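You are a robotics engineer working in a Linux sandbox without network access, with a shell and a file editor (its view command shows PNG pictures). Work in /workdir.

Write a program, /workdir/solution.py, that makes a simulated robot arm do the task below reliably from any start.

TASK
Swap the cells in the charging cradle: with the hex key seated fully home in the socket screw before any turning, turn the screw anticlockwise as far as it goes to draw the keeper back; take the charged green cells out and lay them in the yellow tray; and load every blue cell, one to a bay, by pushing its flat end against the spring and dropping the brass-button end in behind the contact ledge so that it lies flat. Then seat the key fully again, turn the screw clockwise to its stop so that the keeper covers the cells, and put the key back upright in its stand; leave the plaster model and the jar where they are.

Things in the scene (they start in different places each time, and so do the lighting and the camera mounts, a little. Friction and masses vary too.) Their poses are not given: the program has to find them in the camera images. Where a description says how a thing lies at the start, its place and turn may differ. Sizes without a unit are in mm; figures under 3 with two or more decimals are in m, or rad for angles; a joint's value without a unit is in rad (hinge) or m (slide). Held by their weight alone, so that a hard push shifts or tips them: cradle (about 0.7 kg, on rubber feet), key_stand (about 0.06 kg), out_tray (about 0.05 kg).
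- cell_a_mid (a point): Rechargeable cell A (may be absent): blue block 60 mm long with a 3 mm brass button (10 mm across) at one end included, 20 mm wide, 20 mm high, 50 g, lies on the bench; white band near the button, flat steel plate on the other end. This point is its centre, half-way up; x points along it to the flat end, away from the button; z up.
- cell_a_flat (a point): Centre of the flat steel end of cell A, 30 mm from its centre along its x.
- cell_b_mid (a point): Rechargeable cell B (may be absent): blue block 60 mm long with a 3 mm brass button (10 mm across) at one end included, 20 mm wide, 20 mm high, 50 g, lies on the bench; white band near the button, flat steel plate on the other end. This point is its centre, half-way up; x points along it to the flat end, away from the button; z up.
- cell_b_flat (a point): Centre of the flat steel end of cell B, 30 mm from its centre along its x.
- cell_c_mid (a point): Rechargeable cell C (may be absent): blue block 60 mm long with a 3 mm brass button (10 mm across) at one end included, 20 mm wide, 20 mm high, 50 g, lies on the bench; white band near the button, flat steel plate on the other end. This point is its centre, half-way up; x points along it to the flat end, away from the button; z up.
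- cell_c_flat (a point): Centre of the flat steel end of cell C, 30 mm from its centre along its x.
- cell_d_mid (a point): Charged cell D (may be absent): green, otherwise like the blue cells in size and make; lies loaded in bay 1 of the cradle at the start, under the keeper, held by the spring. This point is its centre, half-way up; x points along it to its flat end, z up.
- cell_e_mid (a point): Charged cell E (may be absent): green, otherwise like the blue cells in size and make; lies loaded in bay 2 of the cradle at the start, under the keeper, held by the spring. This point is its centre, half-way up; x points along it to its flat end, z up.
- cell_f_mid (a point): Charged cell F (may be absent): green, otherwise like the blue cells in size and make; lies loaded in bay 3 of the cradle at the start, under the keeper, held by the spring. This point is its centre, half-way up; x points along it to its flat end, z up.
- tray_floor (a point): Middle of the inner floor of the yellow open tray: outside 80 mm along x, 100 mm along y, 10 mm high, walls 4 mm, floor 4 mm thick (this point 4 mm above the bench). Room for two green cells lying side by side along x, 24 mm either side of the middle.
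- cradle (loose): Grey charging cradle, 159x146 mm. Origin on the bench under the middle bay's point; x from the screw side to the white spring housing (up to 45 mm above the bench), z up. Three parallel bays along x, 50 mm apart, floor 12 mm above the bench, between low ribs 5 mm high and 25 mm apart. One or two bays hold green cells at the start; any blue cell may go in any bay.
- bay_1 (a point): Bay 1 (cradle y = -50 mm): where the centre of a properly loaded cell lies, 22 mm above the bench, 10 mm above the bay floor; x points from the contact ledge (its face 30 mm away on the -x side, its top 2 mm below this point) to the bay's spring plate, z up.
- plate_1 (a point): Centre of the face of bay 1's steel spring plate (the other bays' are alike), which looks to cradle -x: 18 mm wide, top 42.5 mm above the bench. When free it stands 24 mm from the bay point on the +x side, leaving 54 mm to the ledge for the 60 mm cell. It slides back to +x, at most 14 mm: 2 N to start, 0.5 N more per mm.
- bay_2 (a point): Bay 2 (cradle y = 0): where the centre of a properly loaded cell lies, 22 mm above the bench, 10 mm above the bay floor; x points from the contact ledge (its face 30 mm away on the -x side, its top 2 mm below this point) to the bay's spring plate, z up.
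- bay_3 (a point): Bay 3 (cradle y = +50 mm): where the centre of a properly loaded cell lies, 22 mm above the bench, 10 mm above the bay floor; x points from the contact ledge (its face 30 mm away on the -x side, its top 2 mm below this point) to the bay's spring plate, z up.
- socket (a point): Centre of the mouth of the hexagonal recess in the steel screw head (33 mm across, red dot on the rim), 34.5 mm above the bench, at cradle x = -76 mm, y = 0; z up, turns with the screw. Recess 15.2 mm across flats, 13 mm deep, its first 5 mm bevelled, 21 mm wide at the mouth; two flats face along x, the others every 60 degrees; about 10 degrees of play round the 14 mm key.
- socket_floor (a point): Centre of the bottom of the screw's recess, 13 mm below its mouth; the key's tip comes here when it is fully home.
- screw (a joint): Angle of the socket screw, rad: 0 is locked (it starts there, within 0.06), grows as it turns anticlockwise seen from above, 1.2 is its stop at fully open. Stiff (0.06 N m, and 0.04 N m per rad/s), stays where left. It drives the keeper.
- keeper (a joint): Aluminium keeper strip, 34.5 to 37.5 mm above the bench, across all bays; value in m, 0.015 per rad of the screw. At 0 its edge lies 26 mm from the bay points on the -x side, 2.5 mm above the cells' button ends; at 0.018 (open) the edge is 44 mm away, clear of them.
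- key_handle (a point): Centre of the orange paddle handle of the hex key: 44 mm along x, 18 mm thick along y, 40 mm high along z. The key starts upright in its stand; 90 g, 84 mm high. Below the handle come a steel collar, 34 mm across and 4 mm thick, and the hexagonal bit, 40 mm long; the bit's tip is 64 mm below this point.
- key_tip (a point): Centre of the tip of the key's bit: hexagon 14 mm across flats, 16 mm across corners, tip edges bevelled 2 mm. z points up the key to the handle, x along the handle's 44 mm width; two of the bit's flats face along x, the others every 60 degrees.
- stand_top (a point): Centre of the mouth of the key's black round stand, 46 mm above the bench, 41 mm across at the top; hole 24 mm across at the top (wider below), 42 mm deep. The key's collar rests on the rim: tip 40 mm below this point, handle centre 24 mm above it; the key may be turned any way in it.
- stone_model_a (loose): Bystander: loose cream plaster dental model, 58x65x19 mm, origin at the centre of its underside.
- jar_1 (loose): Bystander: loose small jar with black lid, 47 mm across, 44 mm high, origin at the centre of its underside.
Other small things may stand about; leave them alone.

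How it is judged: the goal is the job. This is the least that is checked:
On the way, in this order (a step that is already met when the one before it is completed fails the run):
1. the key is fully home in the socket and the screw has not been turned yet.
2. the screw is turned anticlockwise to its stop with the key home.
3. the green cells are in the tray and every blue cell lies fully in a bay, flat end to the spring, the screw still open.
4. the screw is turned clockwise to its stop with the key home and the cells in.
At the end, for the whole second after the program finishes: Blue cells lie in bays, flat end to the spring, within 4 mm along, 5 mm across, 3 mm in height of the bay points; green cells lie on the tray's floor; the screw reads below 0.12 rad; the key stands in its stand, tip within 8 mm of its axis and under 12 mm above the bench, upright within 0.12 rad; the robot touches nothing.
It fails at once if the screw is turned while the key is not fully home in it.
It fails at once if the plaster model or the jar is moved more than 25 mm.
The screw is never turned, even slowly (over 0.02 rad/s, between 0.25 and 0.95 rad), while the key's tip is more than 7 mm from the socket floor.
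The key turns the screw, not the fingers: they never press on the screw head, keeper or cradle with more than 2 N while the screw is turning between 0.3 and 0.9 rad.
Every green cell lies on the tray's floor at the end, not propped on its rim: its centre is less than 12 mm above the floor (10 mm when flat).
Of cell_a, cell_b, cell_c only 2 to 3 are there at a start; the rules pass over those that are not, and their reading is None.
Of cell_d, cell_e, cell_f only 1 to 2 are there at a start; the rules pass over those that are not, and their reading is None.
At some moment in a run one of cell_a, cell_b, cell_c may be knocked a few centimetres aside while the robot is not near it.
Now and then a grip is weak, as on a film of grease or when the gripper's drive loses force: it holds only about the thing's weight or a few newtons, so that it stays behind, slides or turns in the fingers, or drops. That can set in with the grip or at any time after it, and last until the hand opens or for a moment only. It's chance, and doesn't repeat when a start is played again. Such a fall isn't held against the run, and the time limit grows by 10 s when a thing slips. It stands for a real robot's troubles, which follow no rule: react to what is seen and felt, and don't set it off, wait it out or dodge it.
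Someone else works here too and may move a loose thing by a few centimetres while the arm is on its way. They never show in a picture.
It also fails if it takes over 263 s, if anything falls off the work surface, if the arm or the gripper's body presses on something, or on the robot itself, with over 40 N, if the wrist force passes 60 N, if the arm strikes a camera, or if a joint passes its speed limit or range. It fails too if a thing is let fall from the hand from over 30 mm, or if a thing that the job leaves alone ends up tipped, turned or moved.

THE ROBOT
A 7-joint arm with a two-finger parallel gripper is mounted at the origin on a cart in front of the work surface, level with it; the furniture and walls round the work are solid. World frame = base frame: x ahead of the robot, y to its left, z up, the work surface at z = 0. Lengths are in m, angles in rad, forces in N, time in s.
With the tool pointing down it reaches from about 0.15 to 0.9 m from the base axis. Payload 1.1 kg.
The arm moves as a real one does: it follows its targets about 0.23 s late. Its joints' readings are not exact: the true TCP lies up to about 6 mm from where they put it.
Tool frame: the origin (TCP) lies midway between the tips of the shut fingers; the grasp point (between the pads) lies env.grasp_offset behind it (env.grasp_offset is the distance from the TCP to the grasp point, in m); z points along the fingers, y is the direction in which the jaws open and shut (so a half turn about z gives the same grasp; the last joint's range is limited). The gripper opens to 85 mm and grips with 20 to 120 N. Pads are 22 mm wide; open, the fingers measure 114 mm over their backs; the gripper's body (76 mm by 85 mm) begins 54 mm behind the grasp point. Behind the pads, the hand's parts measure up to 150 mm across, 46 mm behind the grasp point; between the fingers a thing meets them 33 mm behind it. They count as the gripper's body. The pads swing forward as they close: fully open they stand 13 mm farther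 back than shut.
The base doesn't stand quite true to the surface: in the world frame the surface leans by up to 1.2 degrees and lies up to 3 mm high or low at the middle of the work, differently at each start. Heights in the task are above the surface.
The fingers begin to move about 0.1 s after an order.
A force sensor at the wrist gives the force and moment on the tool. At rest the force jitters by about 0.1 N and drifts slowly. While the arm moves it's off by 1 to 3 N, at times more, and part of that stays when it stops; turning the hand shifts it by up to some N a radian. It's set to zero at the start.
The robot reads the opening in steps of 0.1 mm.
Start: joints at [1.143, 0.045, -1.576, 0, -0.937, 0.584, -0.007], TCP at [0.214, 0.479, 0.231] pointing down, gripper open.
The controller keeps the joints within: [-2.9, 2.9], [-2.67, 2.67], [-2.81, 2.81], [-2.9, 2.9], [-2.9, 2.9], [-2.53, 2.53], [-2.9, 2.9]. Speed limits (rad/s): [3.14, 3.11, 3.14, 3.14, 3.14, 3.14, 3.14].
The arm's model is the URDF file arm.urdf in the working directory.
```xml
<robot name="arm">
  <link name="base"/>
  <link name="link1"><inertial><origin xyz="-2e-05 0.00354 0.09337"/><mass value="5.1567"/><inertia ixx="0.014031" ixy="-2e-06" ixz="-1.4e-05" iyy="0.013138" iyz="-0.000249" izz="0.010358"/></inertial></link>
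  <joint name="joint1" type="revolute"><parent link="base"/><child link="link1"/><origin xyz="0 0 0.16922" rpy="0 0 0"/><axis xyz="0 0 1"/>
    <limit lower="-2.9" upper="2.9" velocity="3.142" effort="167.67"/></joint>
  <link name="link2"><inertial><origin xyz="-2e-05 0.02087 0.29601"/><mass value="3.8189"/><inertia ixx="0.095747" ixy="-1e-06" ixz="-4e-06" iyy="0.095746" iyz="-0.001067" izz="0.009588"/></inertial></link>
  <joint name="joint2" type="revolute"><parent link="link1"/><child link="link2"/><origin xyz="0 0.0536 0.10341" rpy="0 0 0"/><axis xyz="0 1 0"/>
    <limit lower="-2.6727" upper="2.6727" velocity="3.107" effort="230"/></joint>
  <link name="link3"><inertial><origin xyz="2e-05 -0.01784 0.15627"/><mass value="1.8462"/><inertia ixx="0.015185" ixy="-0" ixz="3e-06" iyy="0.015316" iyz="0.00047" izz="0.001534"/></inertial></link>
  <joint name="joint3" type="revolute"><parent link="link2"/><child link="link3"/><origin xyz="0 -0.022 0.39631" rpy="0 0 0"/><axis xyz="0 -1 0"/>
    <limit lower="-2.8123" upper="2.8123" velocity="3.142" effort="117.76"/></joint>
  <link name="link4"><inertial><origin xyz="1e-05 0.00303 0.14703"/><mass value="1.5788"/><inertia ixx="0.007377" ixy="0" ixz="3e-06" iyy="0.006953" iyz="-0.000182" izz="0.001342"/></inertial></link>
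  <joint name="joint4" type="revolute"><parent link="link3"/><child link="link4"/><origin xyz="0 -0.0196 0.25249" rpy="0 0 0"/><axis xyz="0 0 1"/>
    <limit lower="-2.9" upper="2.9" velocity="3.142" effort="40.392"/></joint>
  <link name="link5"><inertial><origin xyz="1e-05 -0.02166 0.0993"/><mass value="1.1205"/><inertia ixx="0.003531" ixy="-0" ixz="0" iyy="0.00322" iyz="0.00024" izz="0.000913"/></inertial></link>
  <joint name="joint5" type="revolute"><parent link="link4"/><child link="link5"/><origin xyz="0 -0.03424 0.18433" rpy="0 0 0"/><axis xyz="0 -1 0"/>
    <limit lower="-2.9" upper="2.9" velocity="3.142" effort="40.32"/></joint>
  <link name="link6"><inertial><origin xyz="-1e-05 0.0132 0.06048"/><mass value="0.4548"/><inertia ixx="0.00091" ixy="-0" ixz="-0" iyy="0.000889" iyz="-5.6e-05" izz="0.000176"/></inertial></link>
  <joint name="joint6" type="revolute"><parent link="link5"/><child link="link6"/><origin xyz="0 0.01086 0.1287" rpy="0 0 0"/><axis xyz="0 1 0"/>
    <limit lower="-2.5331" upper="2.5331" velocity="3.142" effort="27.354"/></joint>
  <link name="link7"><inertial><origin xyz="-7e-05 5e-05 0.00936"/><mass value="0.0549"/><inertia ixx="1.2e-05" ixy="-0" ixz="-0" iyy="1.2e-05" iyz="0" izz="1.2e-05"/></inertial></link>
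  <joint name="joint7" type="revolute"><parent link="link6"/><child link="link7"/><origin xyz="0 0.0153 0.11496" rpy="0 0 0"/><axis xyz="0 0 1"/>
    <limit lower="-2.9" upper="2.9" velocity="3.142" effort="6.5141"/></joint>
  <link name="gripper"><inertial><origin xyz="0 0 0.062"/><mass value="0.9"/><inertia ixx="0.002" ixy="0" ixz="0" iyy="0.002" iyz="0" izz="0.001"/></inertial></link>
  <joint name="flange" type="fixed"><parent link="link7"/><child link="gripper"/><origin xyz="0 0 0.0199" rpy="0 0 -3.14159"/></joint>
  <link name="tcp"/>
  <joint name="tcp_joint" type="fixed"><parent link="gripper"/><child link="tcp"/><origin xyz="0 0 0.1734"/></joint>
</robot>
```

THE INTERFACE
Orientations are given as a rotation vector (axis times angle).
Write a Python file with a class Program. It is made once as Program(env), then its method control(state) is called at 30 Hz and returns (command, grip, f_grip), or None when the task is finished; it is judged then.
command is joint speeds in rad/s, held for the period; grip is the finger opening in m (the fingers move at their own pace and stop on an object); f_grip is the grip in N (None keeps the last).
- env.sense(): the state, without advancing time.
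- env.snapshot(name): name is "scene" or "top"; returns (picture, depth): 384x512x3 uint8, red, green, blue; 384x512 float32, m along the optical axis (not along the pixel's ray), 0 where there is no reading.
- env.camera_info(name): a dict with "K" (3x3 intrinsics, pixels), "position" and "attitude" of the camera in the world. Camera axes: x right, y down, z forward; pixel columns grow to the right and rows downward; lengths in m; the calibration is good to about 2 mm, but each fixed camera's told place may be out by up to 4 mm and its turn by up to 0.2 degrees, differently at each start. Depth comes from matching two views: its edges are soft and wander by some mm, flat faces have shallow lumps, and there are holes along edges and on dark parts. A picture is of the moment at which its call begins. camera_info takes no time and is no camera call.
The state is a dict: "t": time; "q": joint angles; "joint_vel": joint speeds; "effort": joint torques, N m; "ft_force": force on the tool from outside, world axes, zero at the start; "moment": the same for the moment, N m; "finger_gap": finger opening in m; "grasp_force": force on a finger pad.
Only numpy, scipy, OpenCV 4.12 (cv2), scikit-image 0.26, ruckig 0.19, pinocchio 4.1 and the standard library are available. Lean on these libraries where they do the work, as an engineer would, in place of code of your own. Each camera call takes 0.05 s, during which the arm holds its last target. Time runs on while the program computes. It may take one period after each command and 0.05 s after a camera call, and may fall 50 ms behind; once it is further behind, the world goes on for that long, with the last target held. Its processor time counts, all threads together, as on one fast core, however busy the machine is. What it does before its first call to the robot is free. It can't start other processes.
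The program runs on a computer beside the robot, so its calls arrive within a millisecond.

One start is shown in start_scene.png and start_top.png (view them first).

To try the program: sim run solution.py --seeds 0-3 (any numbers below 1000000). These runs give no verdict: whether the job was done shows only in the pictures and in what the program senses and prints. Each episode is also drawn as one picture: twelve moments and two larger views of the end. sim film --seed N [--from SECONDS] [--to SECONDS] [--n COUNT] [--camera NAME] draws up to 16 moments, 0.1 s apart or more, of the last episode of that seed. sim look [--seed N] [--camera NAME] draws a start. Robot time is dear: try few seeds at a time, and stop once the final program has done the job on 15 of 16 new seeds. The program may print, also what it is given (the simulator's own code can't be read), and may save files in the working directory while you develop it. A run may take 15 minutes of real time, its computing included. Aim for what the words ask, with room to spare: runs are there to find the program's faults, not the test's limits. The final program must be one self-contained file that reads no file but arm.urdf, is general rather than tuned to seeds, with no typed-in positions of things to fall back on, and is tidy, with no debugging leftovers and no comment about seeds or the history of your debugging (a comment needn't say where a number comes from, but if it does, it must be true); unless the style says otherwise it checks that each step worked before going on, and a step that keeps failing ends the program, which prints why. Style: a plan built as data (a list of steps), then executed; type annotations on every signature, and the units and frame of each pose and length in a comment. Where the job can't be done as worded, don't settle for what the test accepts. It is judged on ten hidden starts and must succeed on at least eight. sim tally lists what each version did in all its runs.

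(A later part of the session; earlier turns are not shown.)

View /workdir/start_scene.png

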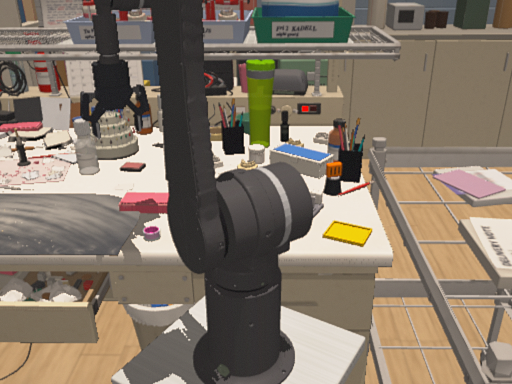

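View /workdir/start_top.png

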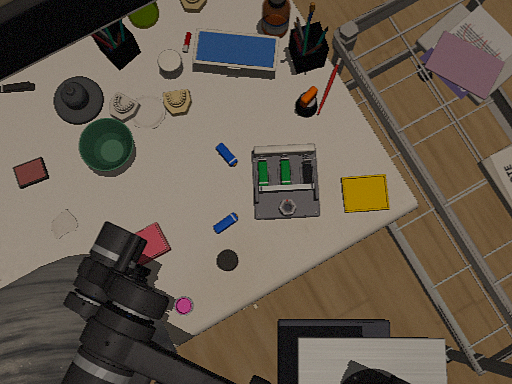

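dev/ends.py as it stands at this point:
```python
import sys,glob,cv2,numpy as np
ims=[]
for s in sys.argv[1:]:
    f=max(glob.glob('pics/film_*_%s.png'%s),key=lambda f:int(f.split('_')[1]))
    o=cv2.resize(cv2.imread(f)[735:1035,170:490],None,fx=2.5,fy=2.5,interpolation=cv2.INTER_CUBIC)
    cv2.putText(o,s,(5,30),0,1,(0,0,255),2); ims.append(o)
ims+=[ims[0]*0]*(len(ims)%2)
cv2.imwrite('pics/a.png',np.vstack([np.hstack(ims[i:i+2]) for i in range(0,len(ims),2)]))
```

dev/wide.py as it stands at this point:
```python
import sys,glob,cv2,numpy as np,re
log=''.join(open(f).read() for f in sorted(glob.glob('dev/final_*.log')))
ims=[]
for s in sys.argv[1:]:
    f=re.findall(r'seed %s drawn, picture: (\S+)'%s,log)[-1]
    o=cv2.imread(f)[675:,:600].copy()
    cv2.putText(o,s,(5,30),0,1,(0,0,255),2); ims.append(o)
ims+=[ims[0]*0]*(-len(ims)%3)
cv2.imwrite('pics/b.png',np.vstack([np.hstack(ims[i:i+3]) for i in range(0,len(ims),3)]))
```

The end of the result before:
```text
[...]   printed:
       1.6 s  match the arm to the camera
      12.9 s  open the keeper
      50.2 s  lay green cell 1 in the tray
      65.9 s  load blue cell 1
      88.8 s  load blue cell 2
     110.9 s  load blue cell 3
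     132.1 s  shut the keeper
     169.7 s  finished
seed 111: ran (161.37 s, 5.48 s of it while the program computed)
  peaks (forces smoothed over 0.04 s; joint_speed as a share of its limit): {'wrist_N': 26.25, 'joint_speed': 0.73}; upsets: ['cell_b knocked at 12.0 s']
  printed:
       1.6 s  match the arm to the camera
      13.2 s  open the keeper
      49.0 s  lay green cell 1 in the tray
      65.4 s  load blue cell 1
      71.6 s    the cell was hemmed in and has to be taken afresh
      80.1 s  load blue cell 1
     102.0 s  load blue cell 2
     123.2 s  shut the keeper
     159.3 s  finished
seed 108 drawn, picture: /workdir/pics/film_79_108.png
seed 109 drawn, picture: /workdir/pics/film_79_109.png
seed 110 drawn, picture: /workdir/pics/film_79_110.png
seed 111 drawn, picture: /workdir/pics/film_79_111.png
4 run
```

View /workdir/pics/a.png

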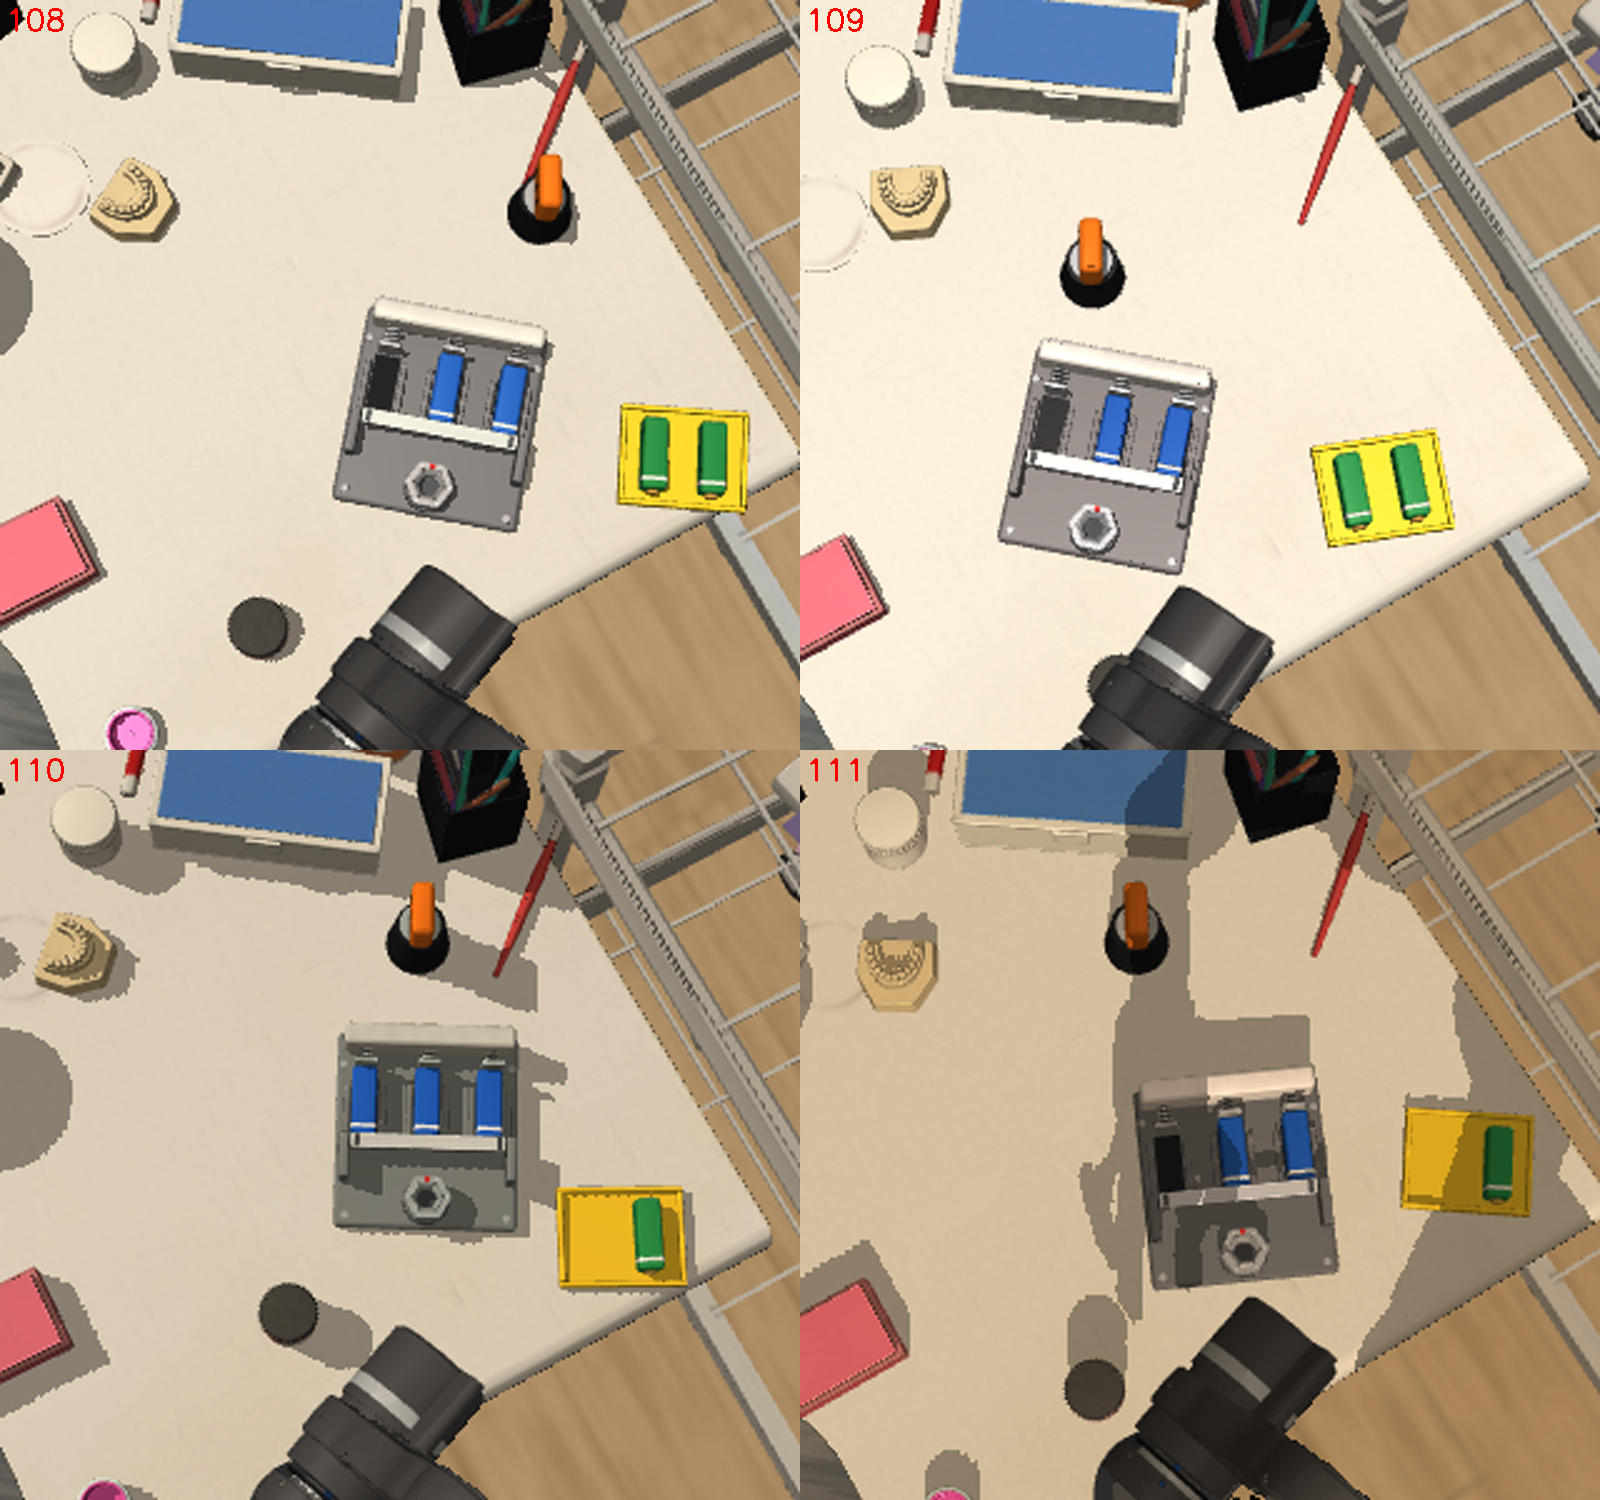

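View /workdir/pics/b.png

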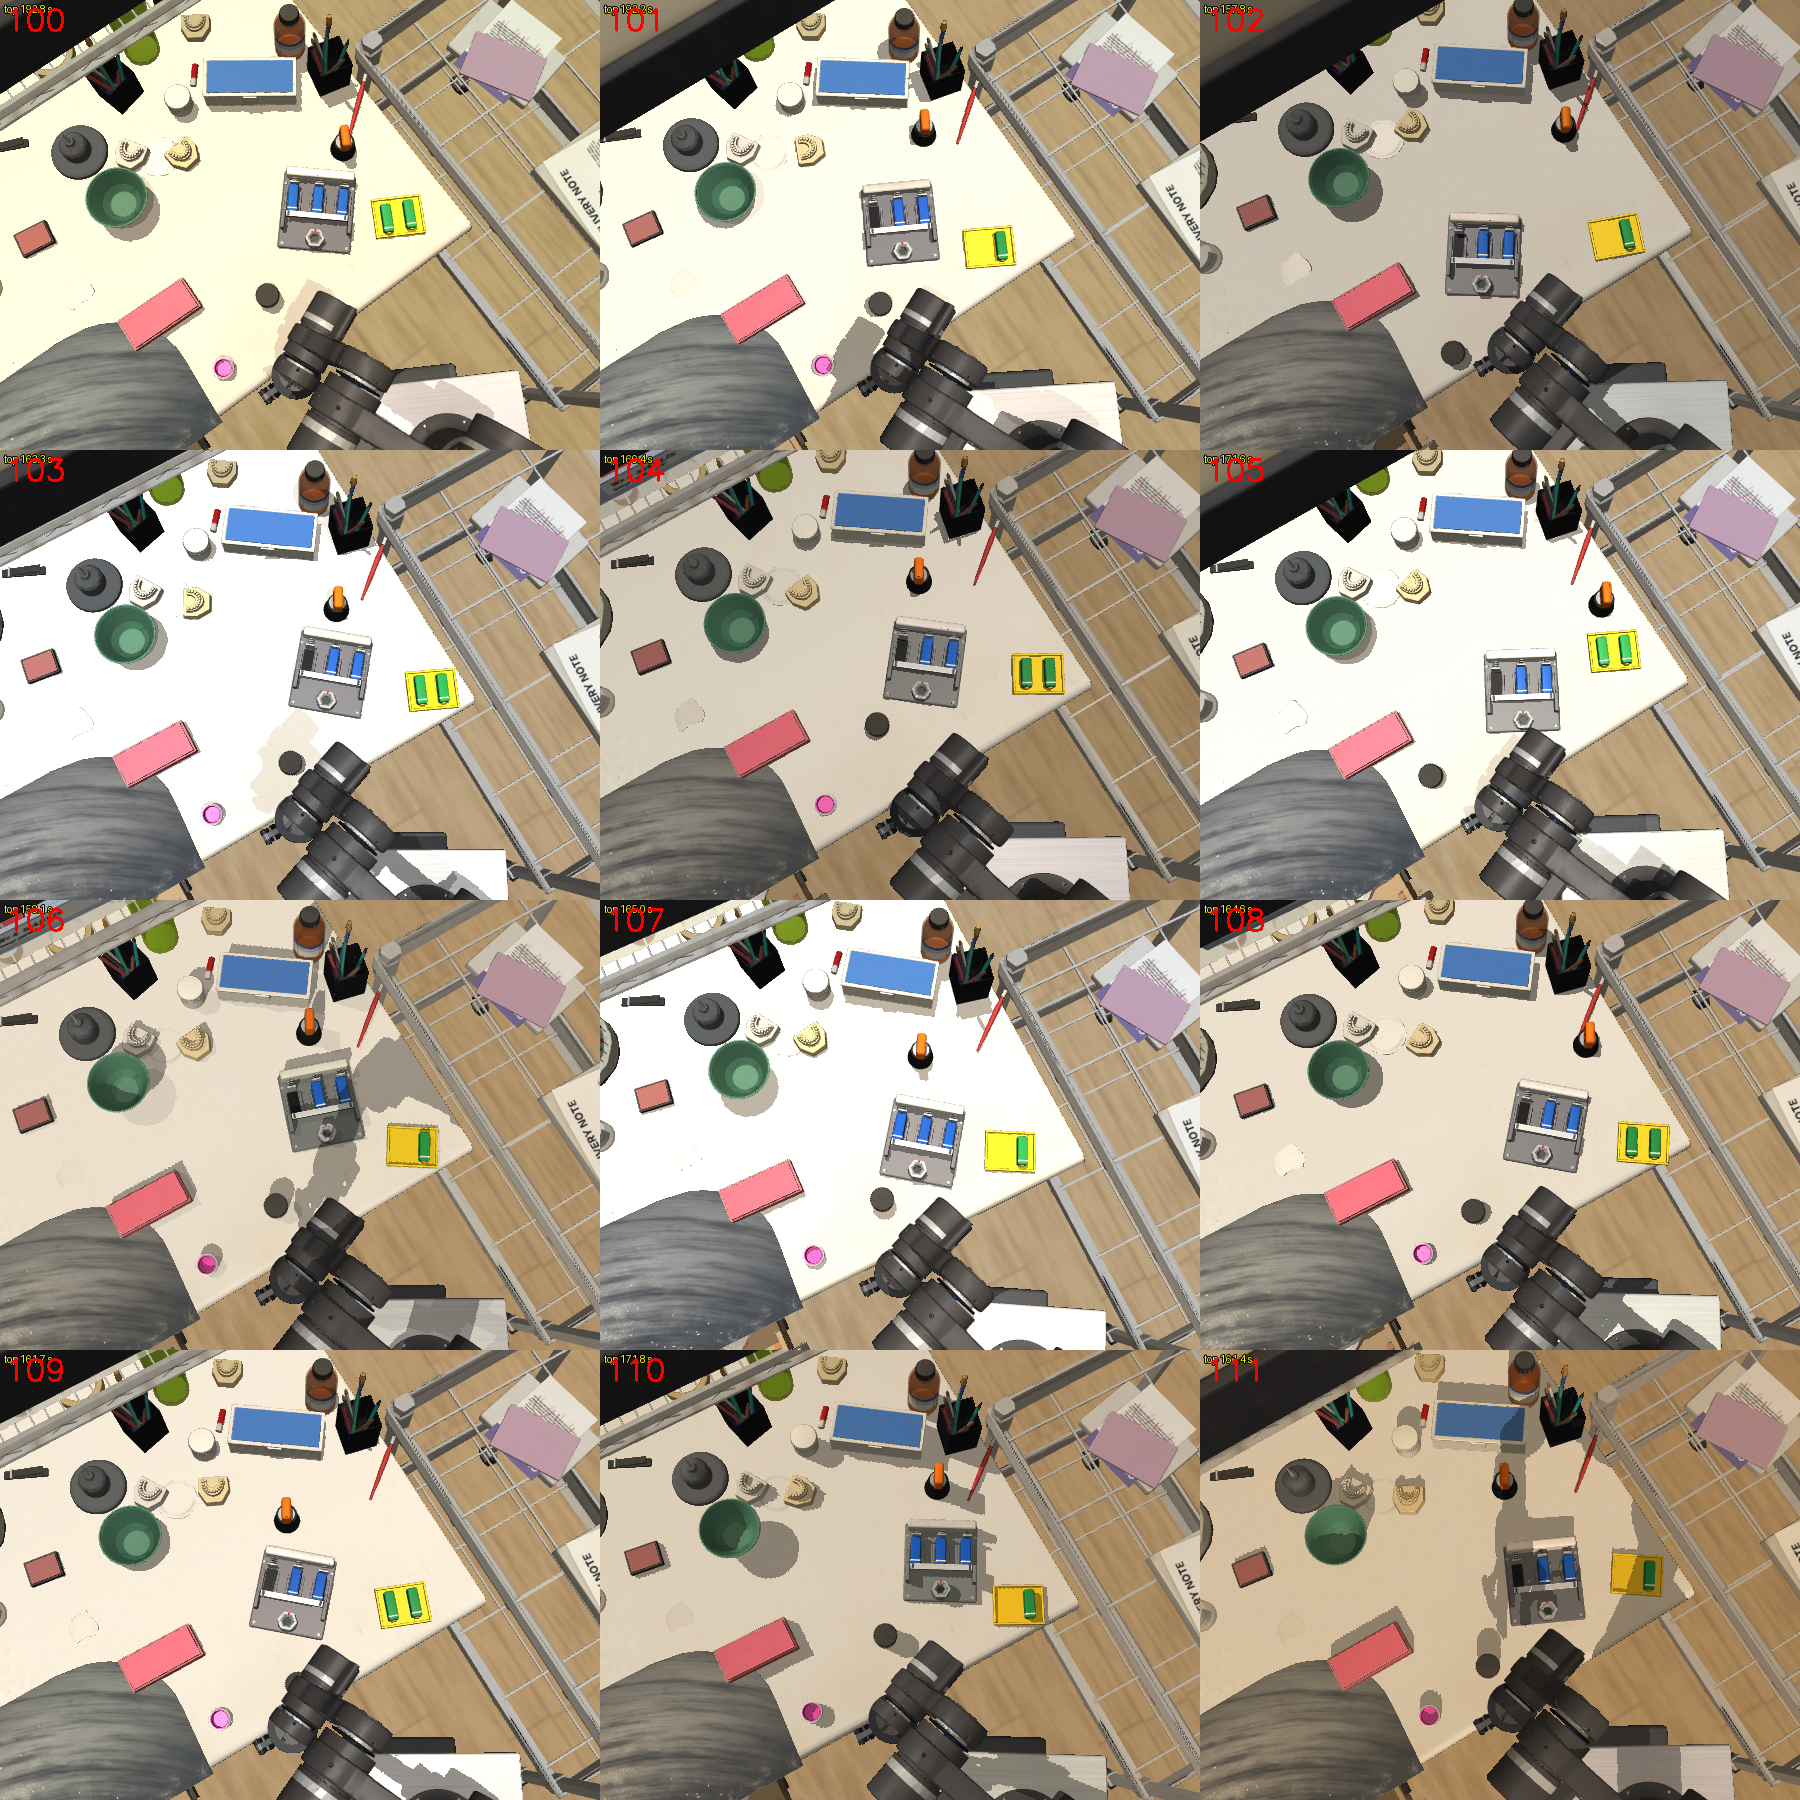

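```bash
cd /workdir; md5sum solution.py; sim run solution.py --seeds 112-115 | tee dev/final_d.log; python dev/ends.py 112 113 114 115; sim look --seed 102 --camera top
```

View /workdir/pics/a.png

```text
5e85ffee334dca4f9ab07bdb247af216  solution.py
seed 112: ran (159.44 s, 5.66 s of it while the program computed)
  peaks (forces smoothed over 0.04 s; joint_speed as a share of its limit): {'wrist_N': 27.59, 'joint_speed': 0.73}; upsets: ['cell_b knocked at 50.3 s']
  printed:
       1.5 s  match the arm to the camera
      14.1 s  open the keeper
      48.1 s  lay green cell 1 in the tray
      64.7 s  lay green cell 2 in the tray
      80.0 s  load blue cell 1
     100.2 s  load blue cell 2
     121.9 s  shut the keeper
     157.4 s  finished
seed 113: ran (145.55 s, 4.87 s of it while the program computed)
  peaks (forces smoothed over 0.04 s; joint_speed as a share of its limit): {'wrist_N': 25.99, 'joint_speed': 0.72}
  printed:
       1.5 s  match the arm to the camera
      13.4 s  open the keeper
      48.4 s  lay green cell 1 in the tray
      64.9 s  load blue cell 1
      87.7 s  load blue cell 2
     108.7 s  shut the keeper
     143.5 s  finished
seed 114: ran (142.93 s, 4.72 s of it while the program computed)
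  peaks (forces smoothed over 0.04 s; joint_speed as a share of its limit): {'wrist_N': 24.86, 'joint_speed': 0.72}; upsets: ['cell_a knocked at 8.4 s']
  printed:
       1.5 s  match the arm to the camera
      13.4 s  open the keeper
      49.2 s  lay green cell 1 in the tray
      63.2 s  load blue cell 1
      83.4 s  load blue cell 2
     103.8 s  shut the keeper
     140.9 s  finished
seed 115: ran (147.91 s, 4.49 s of it while the program computed)
  peaks (forces smoothed over 0.04 s; joint_speed as a share of its limit): {'wrist_N': 24.39, 'joint_speed': 0.73}; upsets: ['cell_a knocked at 40.2 s']
  printed:
       1.5 s  match the arm to the camera
      13.9 s  open the keeper
      48.5 s  lay green cell 1 in the tray
      64.1 s  load blue cell 1
      84.8 s  load blue cell 2
     110.2 s  shut the keeper
     145.9 s  finished
seed 112 drawn, picture: /workdir/pics/film_83_112.png
seed 113 drawn, picture: /workdir/pics/film_83_113.png
seed 114 drawn, picture: /workdir/pics/film_83_114.png
seed 115 drawn, picture: /workdir/pics/film_83_115.png
4 run
picture: /workdir/pics/look_4.png
```

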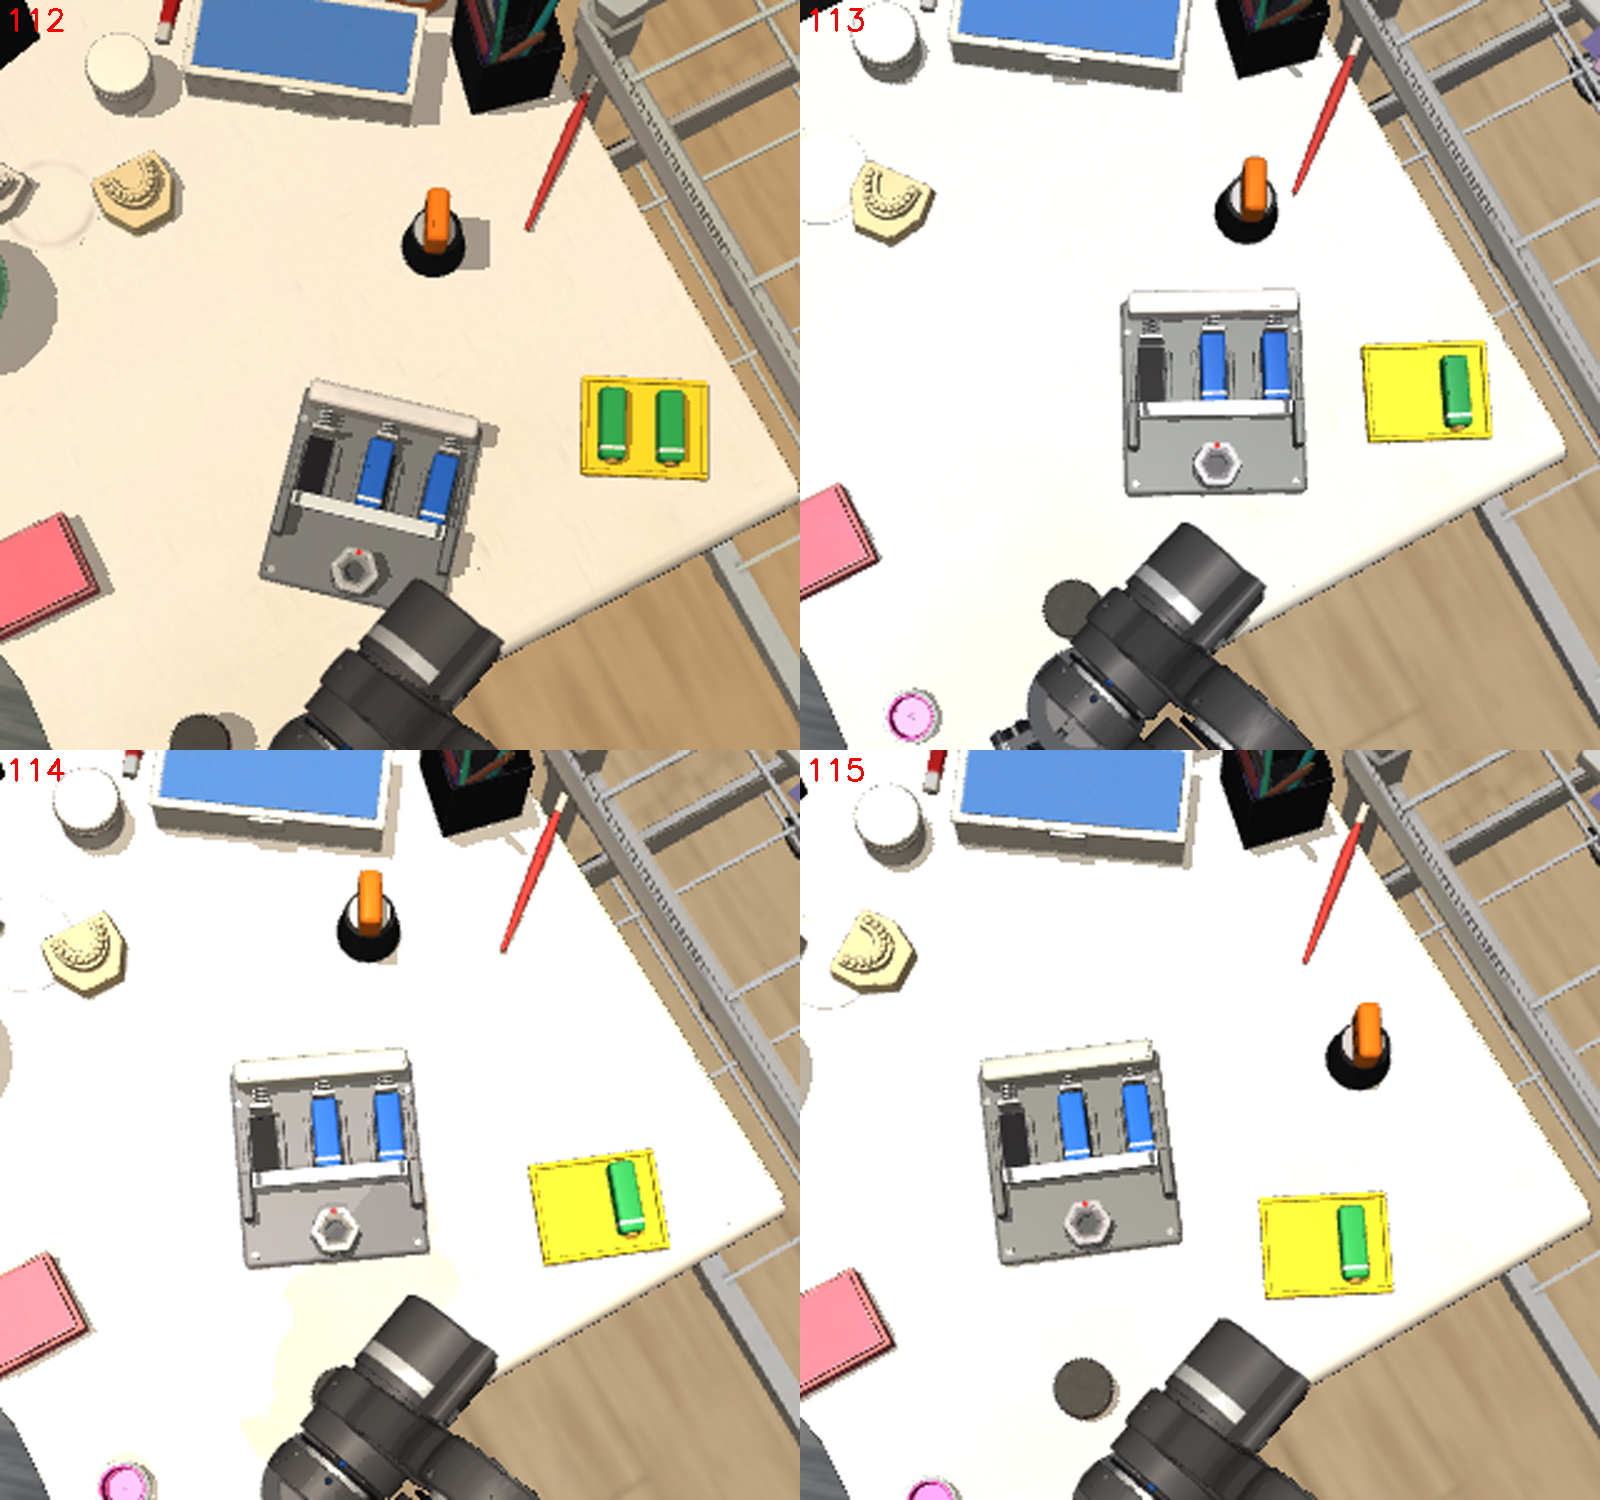

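```bash
cd /workdir; for s in $(seq 100 115); do echo $s $(sim look --seed $s --camera top); done > dev/looks.txt
python - <<'E'
import cv2,numpy as np,re,glob
log=''.join(open(f).read() for f in sorted(glob.glob('dev/final_*.log')))
ims=[]
for l in open('dev/looks.txt'):
    s,_,f=l.split()[:3]
    a=cv2.imread(f); 
    if s=='100': print(a.shape)
    a=cv2.resize(a,(600,450),interpolation=cv2.INTER_AREA)
    b=cv2.imread(re.findall(r'seed %s drawn, picture: (\S+)'%s,log)[-1])[675:,:600]
    ga,gb=(cv2.cvtColor(x,cv2.COLOR_BGR2GRAY) for x in (a,b))
    o=np.dstack([ga,ga,gb])[40:400,60:500].copy()
    cv2.putText(o,s,(5,30),0,1,(0,255,255),2); ims.append(o)
cv2.imwrite('pics/b.png',np.vstack([np.hstack(ims[i:i+4]) for i in range(0,16,4)]))
E
sim tally | tail -15; md5sum solution.py; grep -n -i -E "debug|seed|pickle|open\(" solution.py; grep -c "knocked" dev/final_?.log; grep -c "was moved" dev/final_?.log; sed -n 376,432p solution.py
```

View /workdir/pics/b.png

```text
(384, 512, 3)
versions 1-14: 34 runs
version 15, dev/dbg.py: 4 runs, on seeds 12-15; peak wrist force 37 N, highest fall 18 mm, largest shift of a thing to be left alone 0 mm
version 16, dev/dbg.py: 2 runs, on seeds 14-15; peak wrist force 33 N, highest fall 0 mm, largest shift of a thing to be left alone 0 mm
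version 17, dev/drp.py: 6 runs, on seeds 16-21; peak wrist force 20 N, highest fall 46 mm, largest shift of a thing to be left alone 0 mm
version 18, dev/drp.py: 4 runs, on seeds 16-17,21-22; peak wrist force 20 N, highest fall 46 mm, largest shift of a thing to be left alone 0 mm
version 19, dev/drp.py: 4 runs, on seeds 16,21-23; peak wrist force 20 N, highest fall 32 mm, largest shift of a thing to be left alone 0 mm
version 20, dev/drp.py: 4 runs, on seeds 7,16,23-24; peak wrist force 23 N, highest fall 26 mm, largest shift of a thing to be left alone 0 mm
version 21, dev/drp.py: 2 runs, on seeds 7,24; peak wrist force 23 N, highest fall 24 mm, largest shift of a thing to be left alone 0 mm
version 22, dev/dbg.py: 4 runs, on seeds 30-33; peak wrist force 61 N, highest fall 1 mm, largest shift of a thing to be left alone 0 mm
version 23, dev/dbg.py: 1 runs, on seeds 32; peak wrist force 25 N, highest fall 0 mm, largest shift of a thing to be left alone 0 mm
version 24, dev/sl.py: 1 runs, on seeds 32; peak wrist force 26 N, highest fall 0 mm, largest shift of a thing to be left alone 0 mm
version 25, solution.py as it stands: 16 runs, on seeds 100-115; peak wrist force 28 N, highest fall 2 mm, largest shift of a thing to be left alone 0 mm
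version 26, dev/dbg.py: 1 runs, on seeds 101; peak wrist force 25 N, highest fall 0 mm, largest shift of a thing to be left alone 0 mm
5e85ffee334dca4f9ab07bdb247af216  solution.py
dev/final_a.log:4
dev/final_b.log:4
dev/final_c.log:3
dev/final_d.log:3
dev/final_a.log:2
dev/final_b.log:1
dev/final_c.log:1
dev/final_d.log:0
        image = (values * used[:, None]).reshape(height, width, -1).astype(np.float32)
        band = cv2.GaussianBlur(image, (0, 0), blur) - .8 * cv2.GaussianBlur(image, (0, 0), 4 * blur)
        return band.reshape(len(used), -1)[used].ravel().astype(float)

    def misfit(scaled: Array, blur: float) -> Array:
        shares, colours = render(camera, model(scaled * steps), np.array([u, v]), (height, width))
        rough, a = np.clip(colours @ mix, 0, ceiling), shares[used]
        trust = 20 * blur ** 2  # weight of the rough colours, in pixels
        levels = rough + np.linalg.solve(a.T @ a + trust * np.eye(len(rough)), a.T @ (seen[used] - a @ rough))
        return detail(seen - shares @ levels, blur)

    def near(change: Array) -> Array:
        return misfit(best + change, blur)

    def slopes(change: Array) -> Array:
        nudges = np.eye(len(change)) * .6 * blur
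        return np.column_stack([near(change + n) - near(change - n) for n in nudges]) / (1.2 * blur)

    tries = [np.divide(s, steps) for s in starts]
    for blur in (2, .7):
        best = min(tries, key=lambda s: np.abs(misfit(s, blur)).sum())
        result = least_squares(near, np.zeros(len(best)), slopes, loss="soft_l1", f_scale=.05,
                               x_scale=2 * blur, ftol=2e-3, max_nfev=7)
        best = best + result.x
        tries.append(best)
    contrast = detail(seen - seen[used].mean(0), blur)
    return best * steps, float(1 - result.fun @ result.fun / (contrast @ contrast + 1e-9))


def stencil(patches: Sequence[tuple[Any, Any, float]], yaw: float, radius: int) -> Array:
    """A plan-view kernel of rectangles (x extent, y extent, value; mm), turned by yaw, rad."""
    x, y = (np.indices((2 * radius + 1,) * 2) - radius) * GRID / MM
    along, across = x * np.cos(yaw) + y * np.sin(yaw), y * np.cos(yaw) - x * np.sin(yaw)
    kernel = np.zeros(x.shape, np.float32)
    for xs, ys, value in patches:
        kernel[(along > xs[0]) & (along < xs[1]) & (across > ys[0]) & (across < ys[1])] = value
    return kernel


def best_bar(view: Array, length: float, width: float, rim: float) -> tuple[Array, float]:
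    """The level pose at which a length x width (m) bar best covers a 0..1 plan view, and its cover.

    Whatever lies in a 10 mm border round the bar counts against it, weighted by rim.
    """
    v0, u0, columns, rows = cv2.boundingRect((view > .5).astype(np.uint8))
    if not rows:
        return pose(), 0.0
    radius = int(np.hypot(length, width) / 2 / GRID) + 8
    part = view[u0:u0 + rows, v0:v0 + columns]
    a, b = length / MM / 2, width / MM / 2
    best, cover = pose(), -np.inf
    for yaw in np.arange(18) * np.pi / 18:
        kernel = stencil([((-a - 10, a + 10), (-b - 10, b + 10), -rim), ((-a, a), (-b, b), 1)], yaw, radius)
        score = cv2.filter2D(part, -1, kernel / (kernel > 0).sum(), borderType=cv2.BORDER_CONSTANT)
        _, peak, _, (column, row) = cv2.minMaxLoc(score)
        if peak > cover:
            best, cover = pose(*plan_to_bench((u0 + row, v0 + column)), 0, yaw), peak
```

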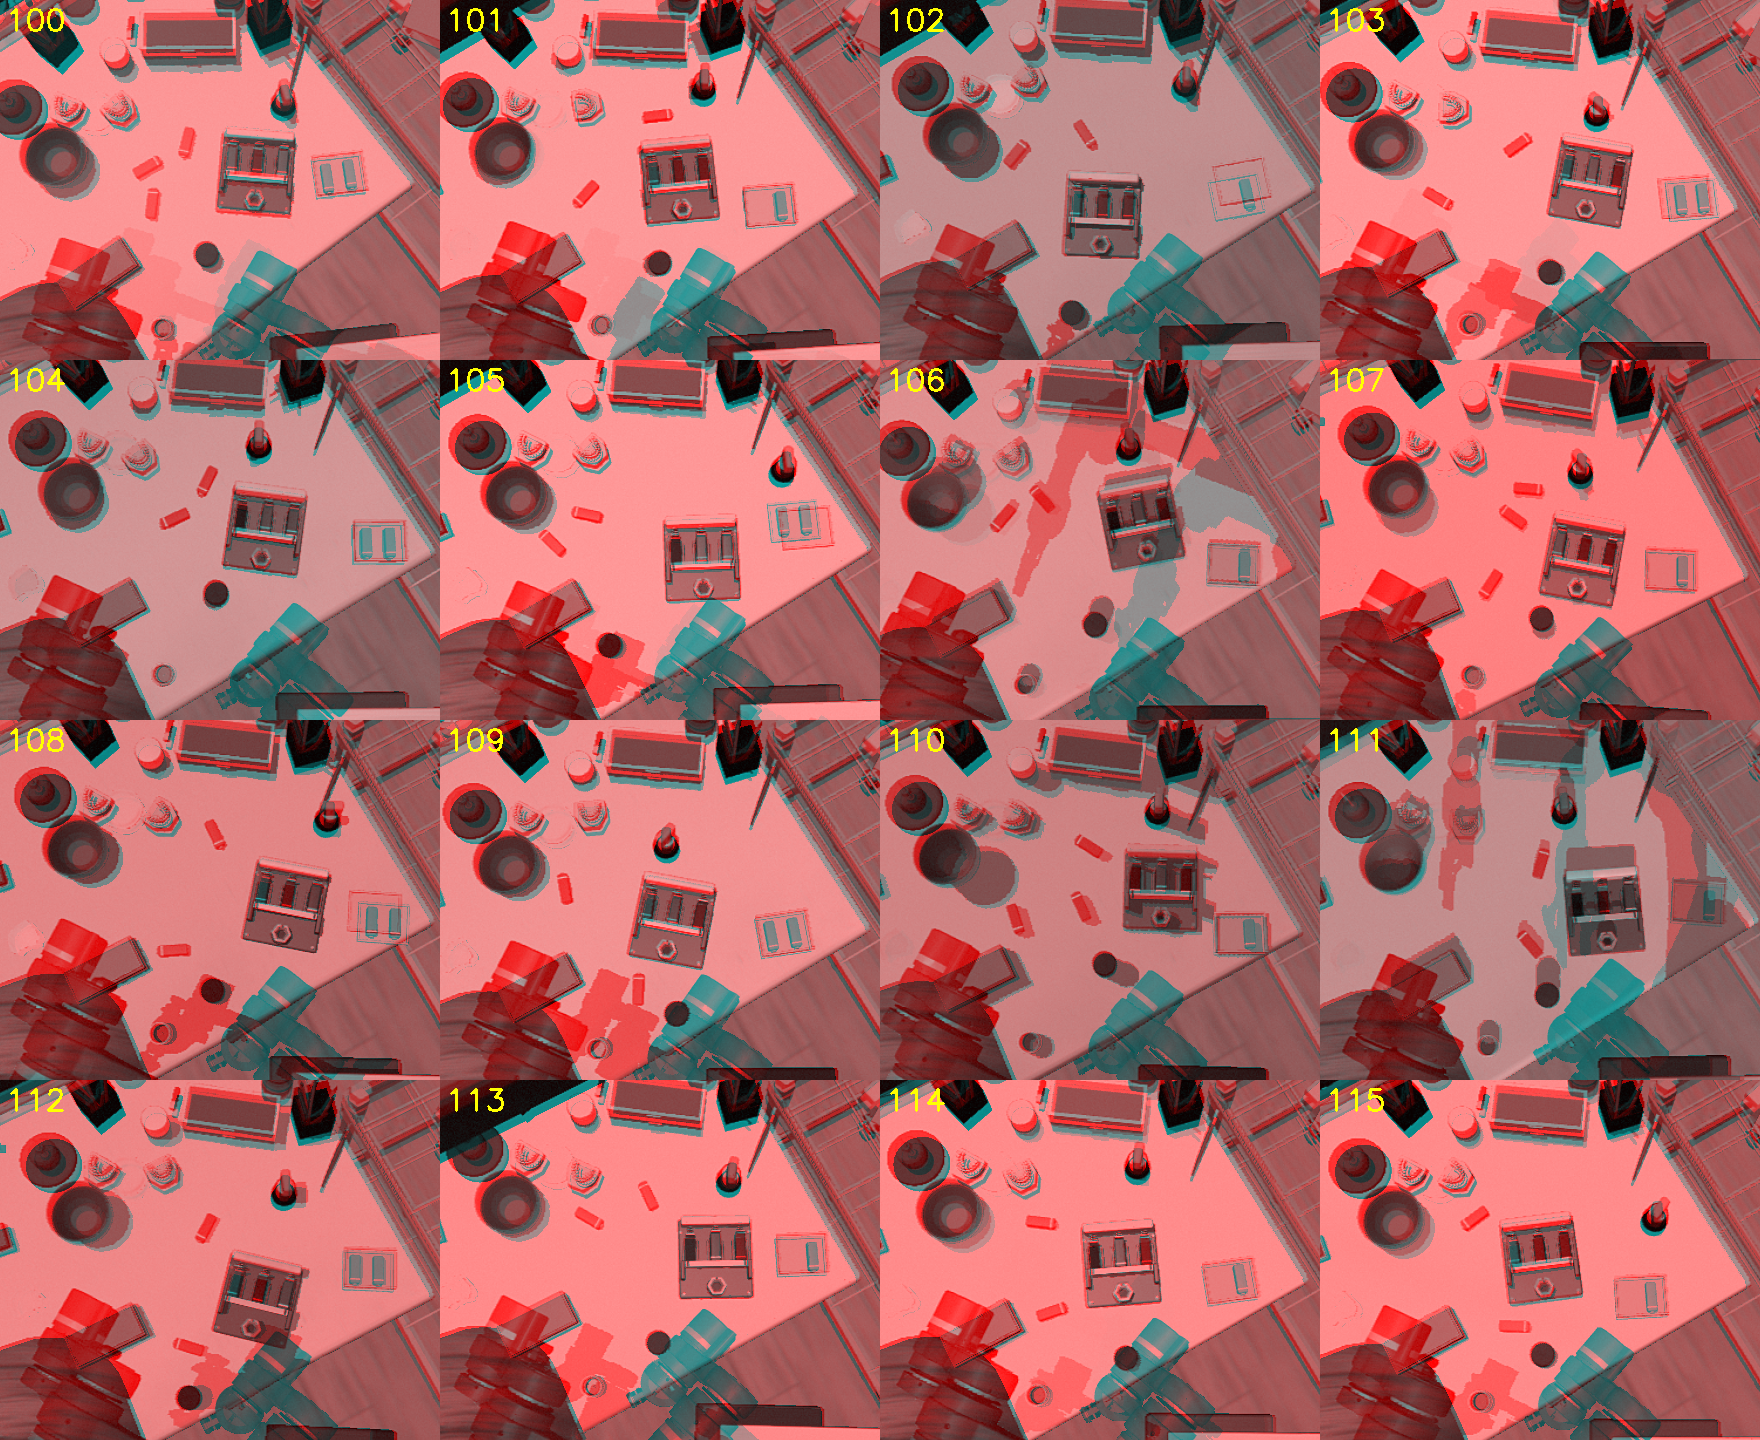

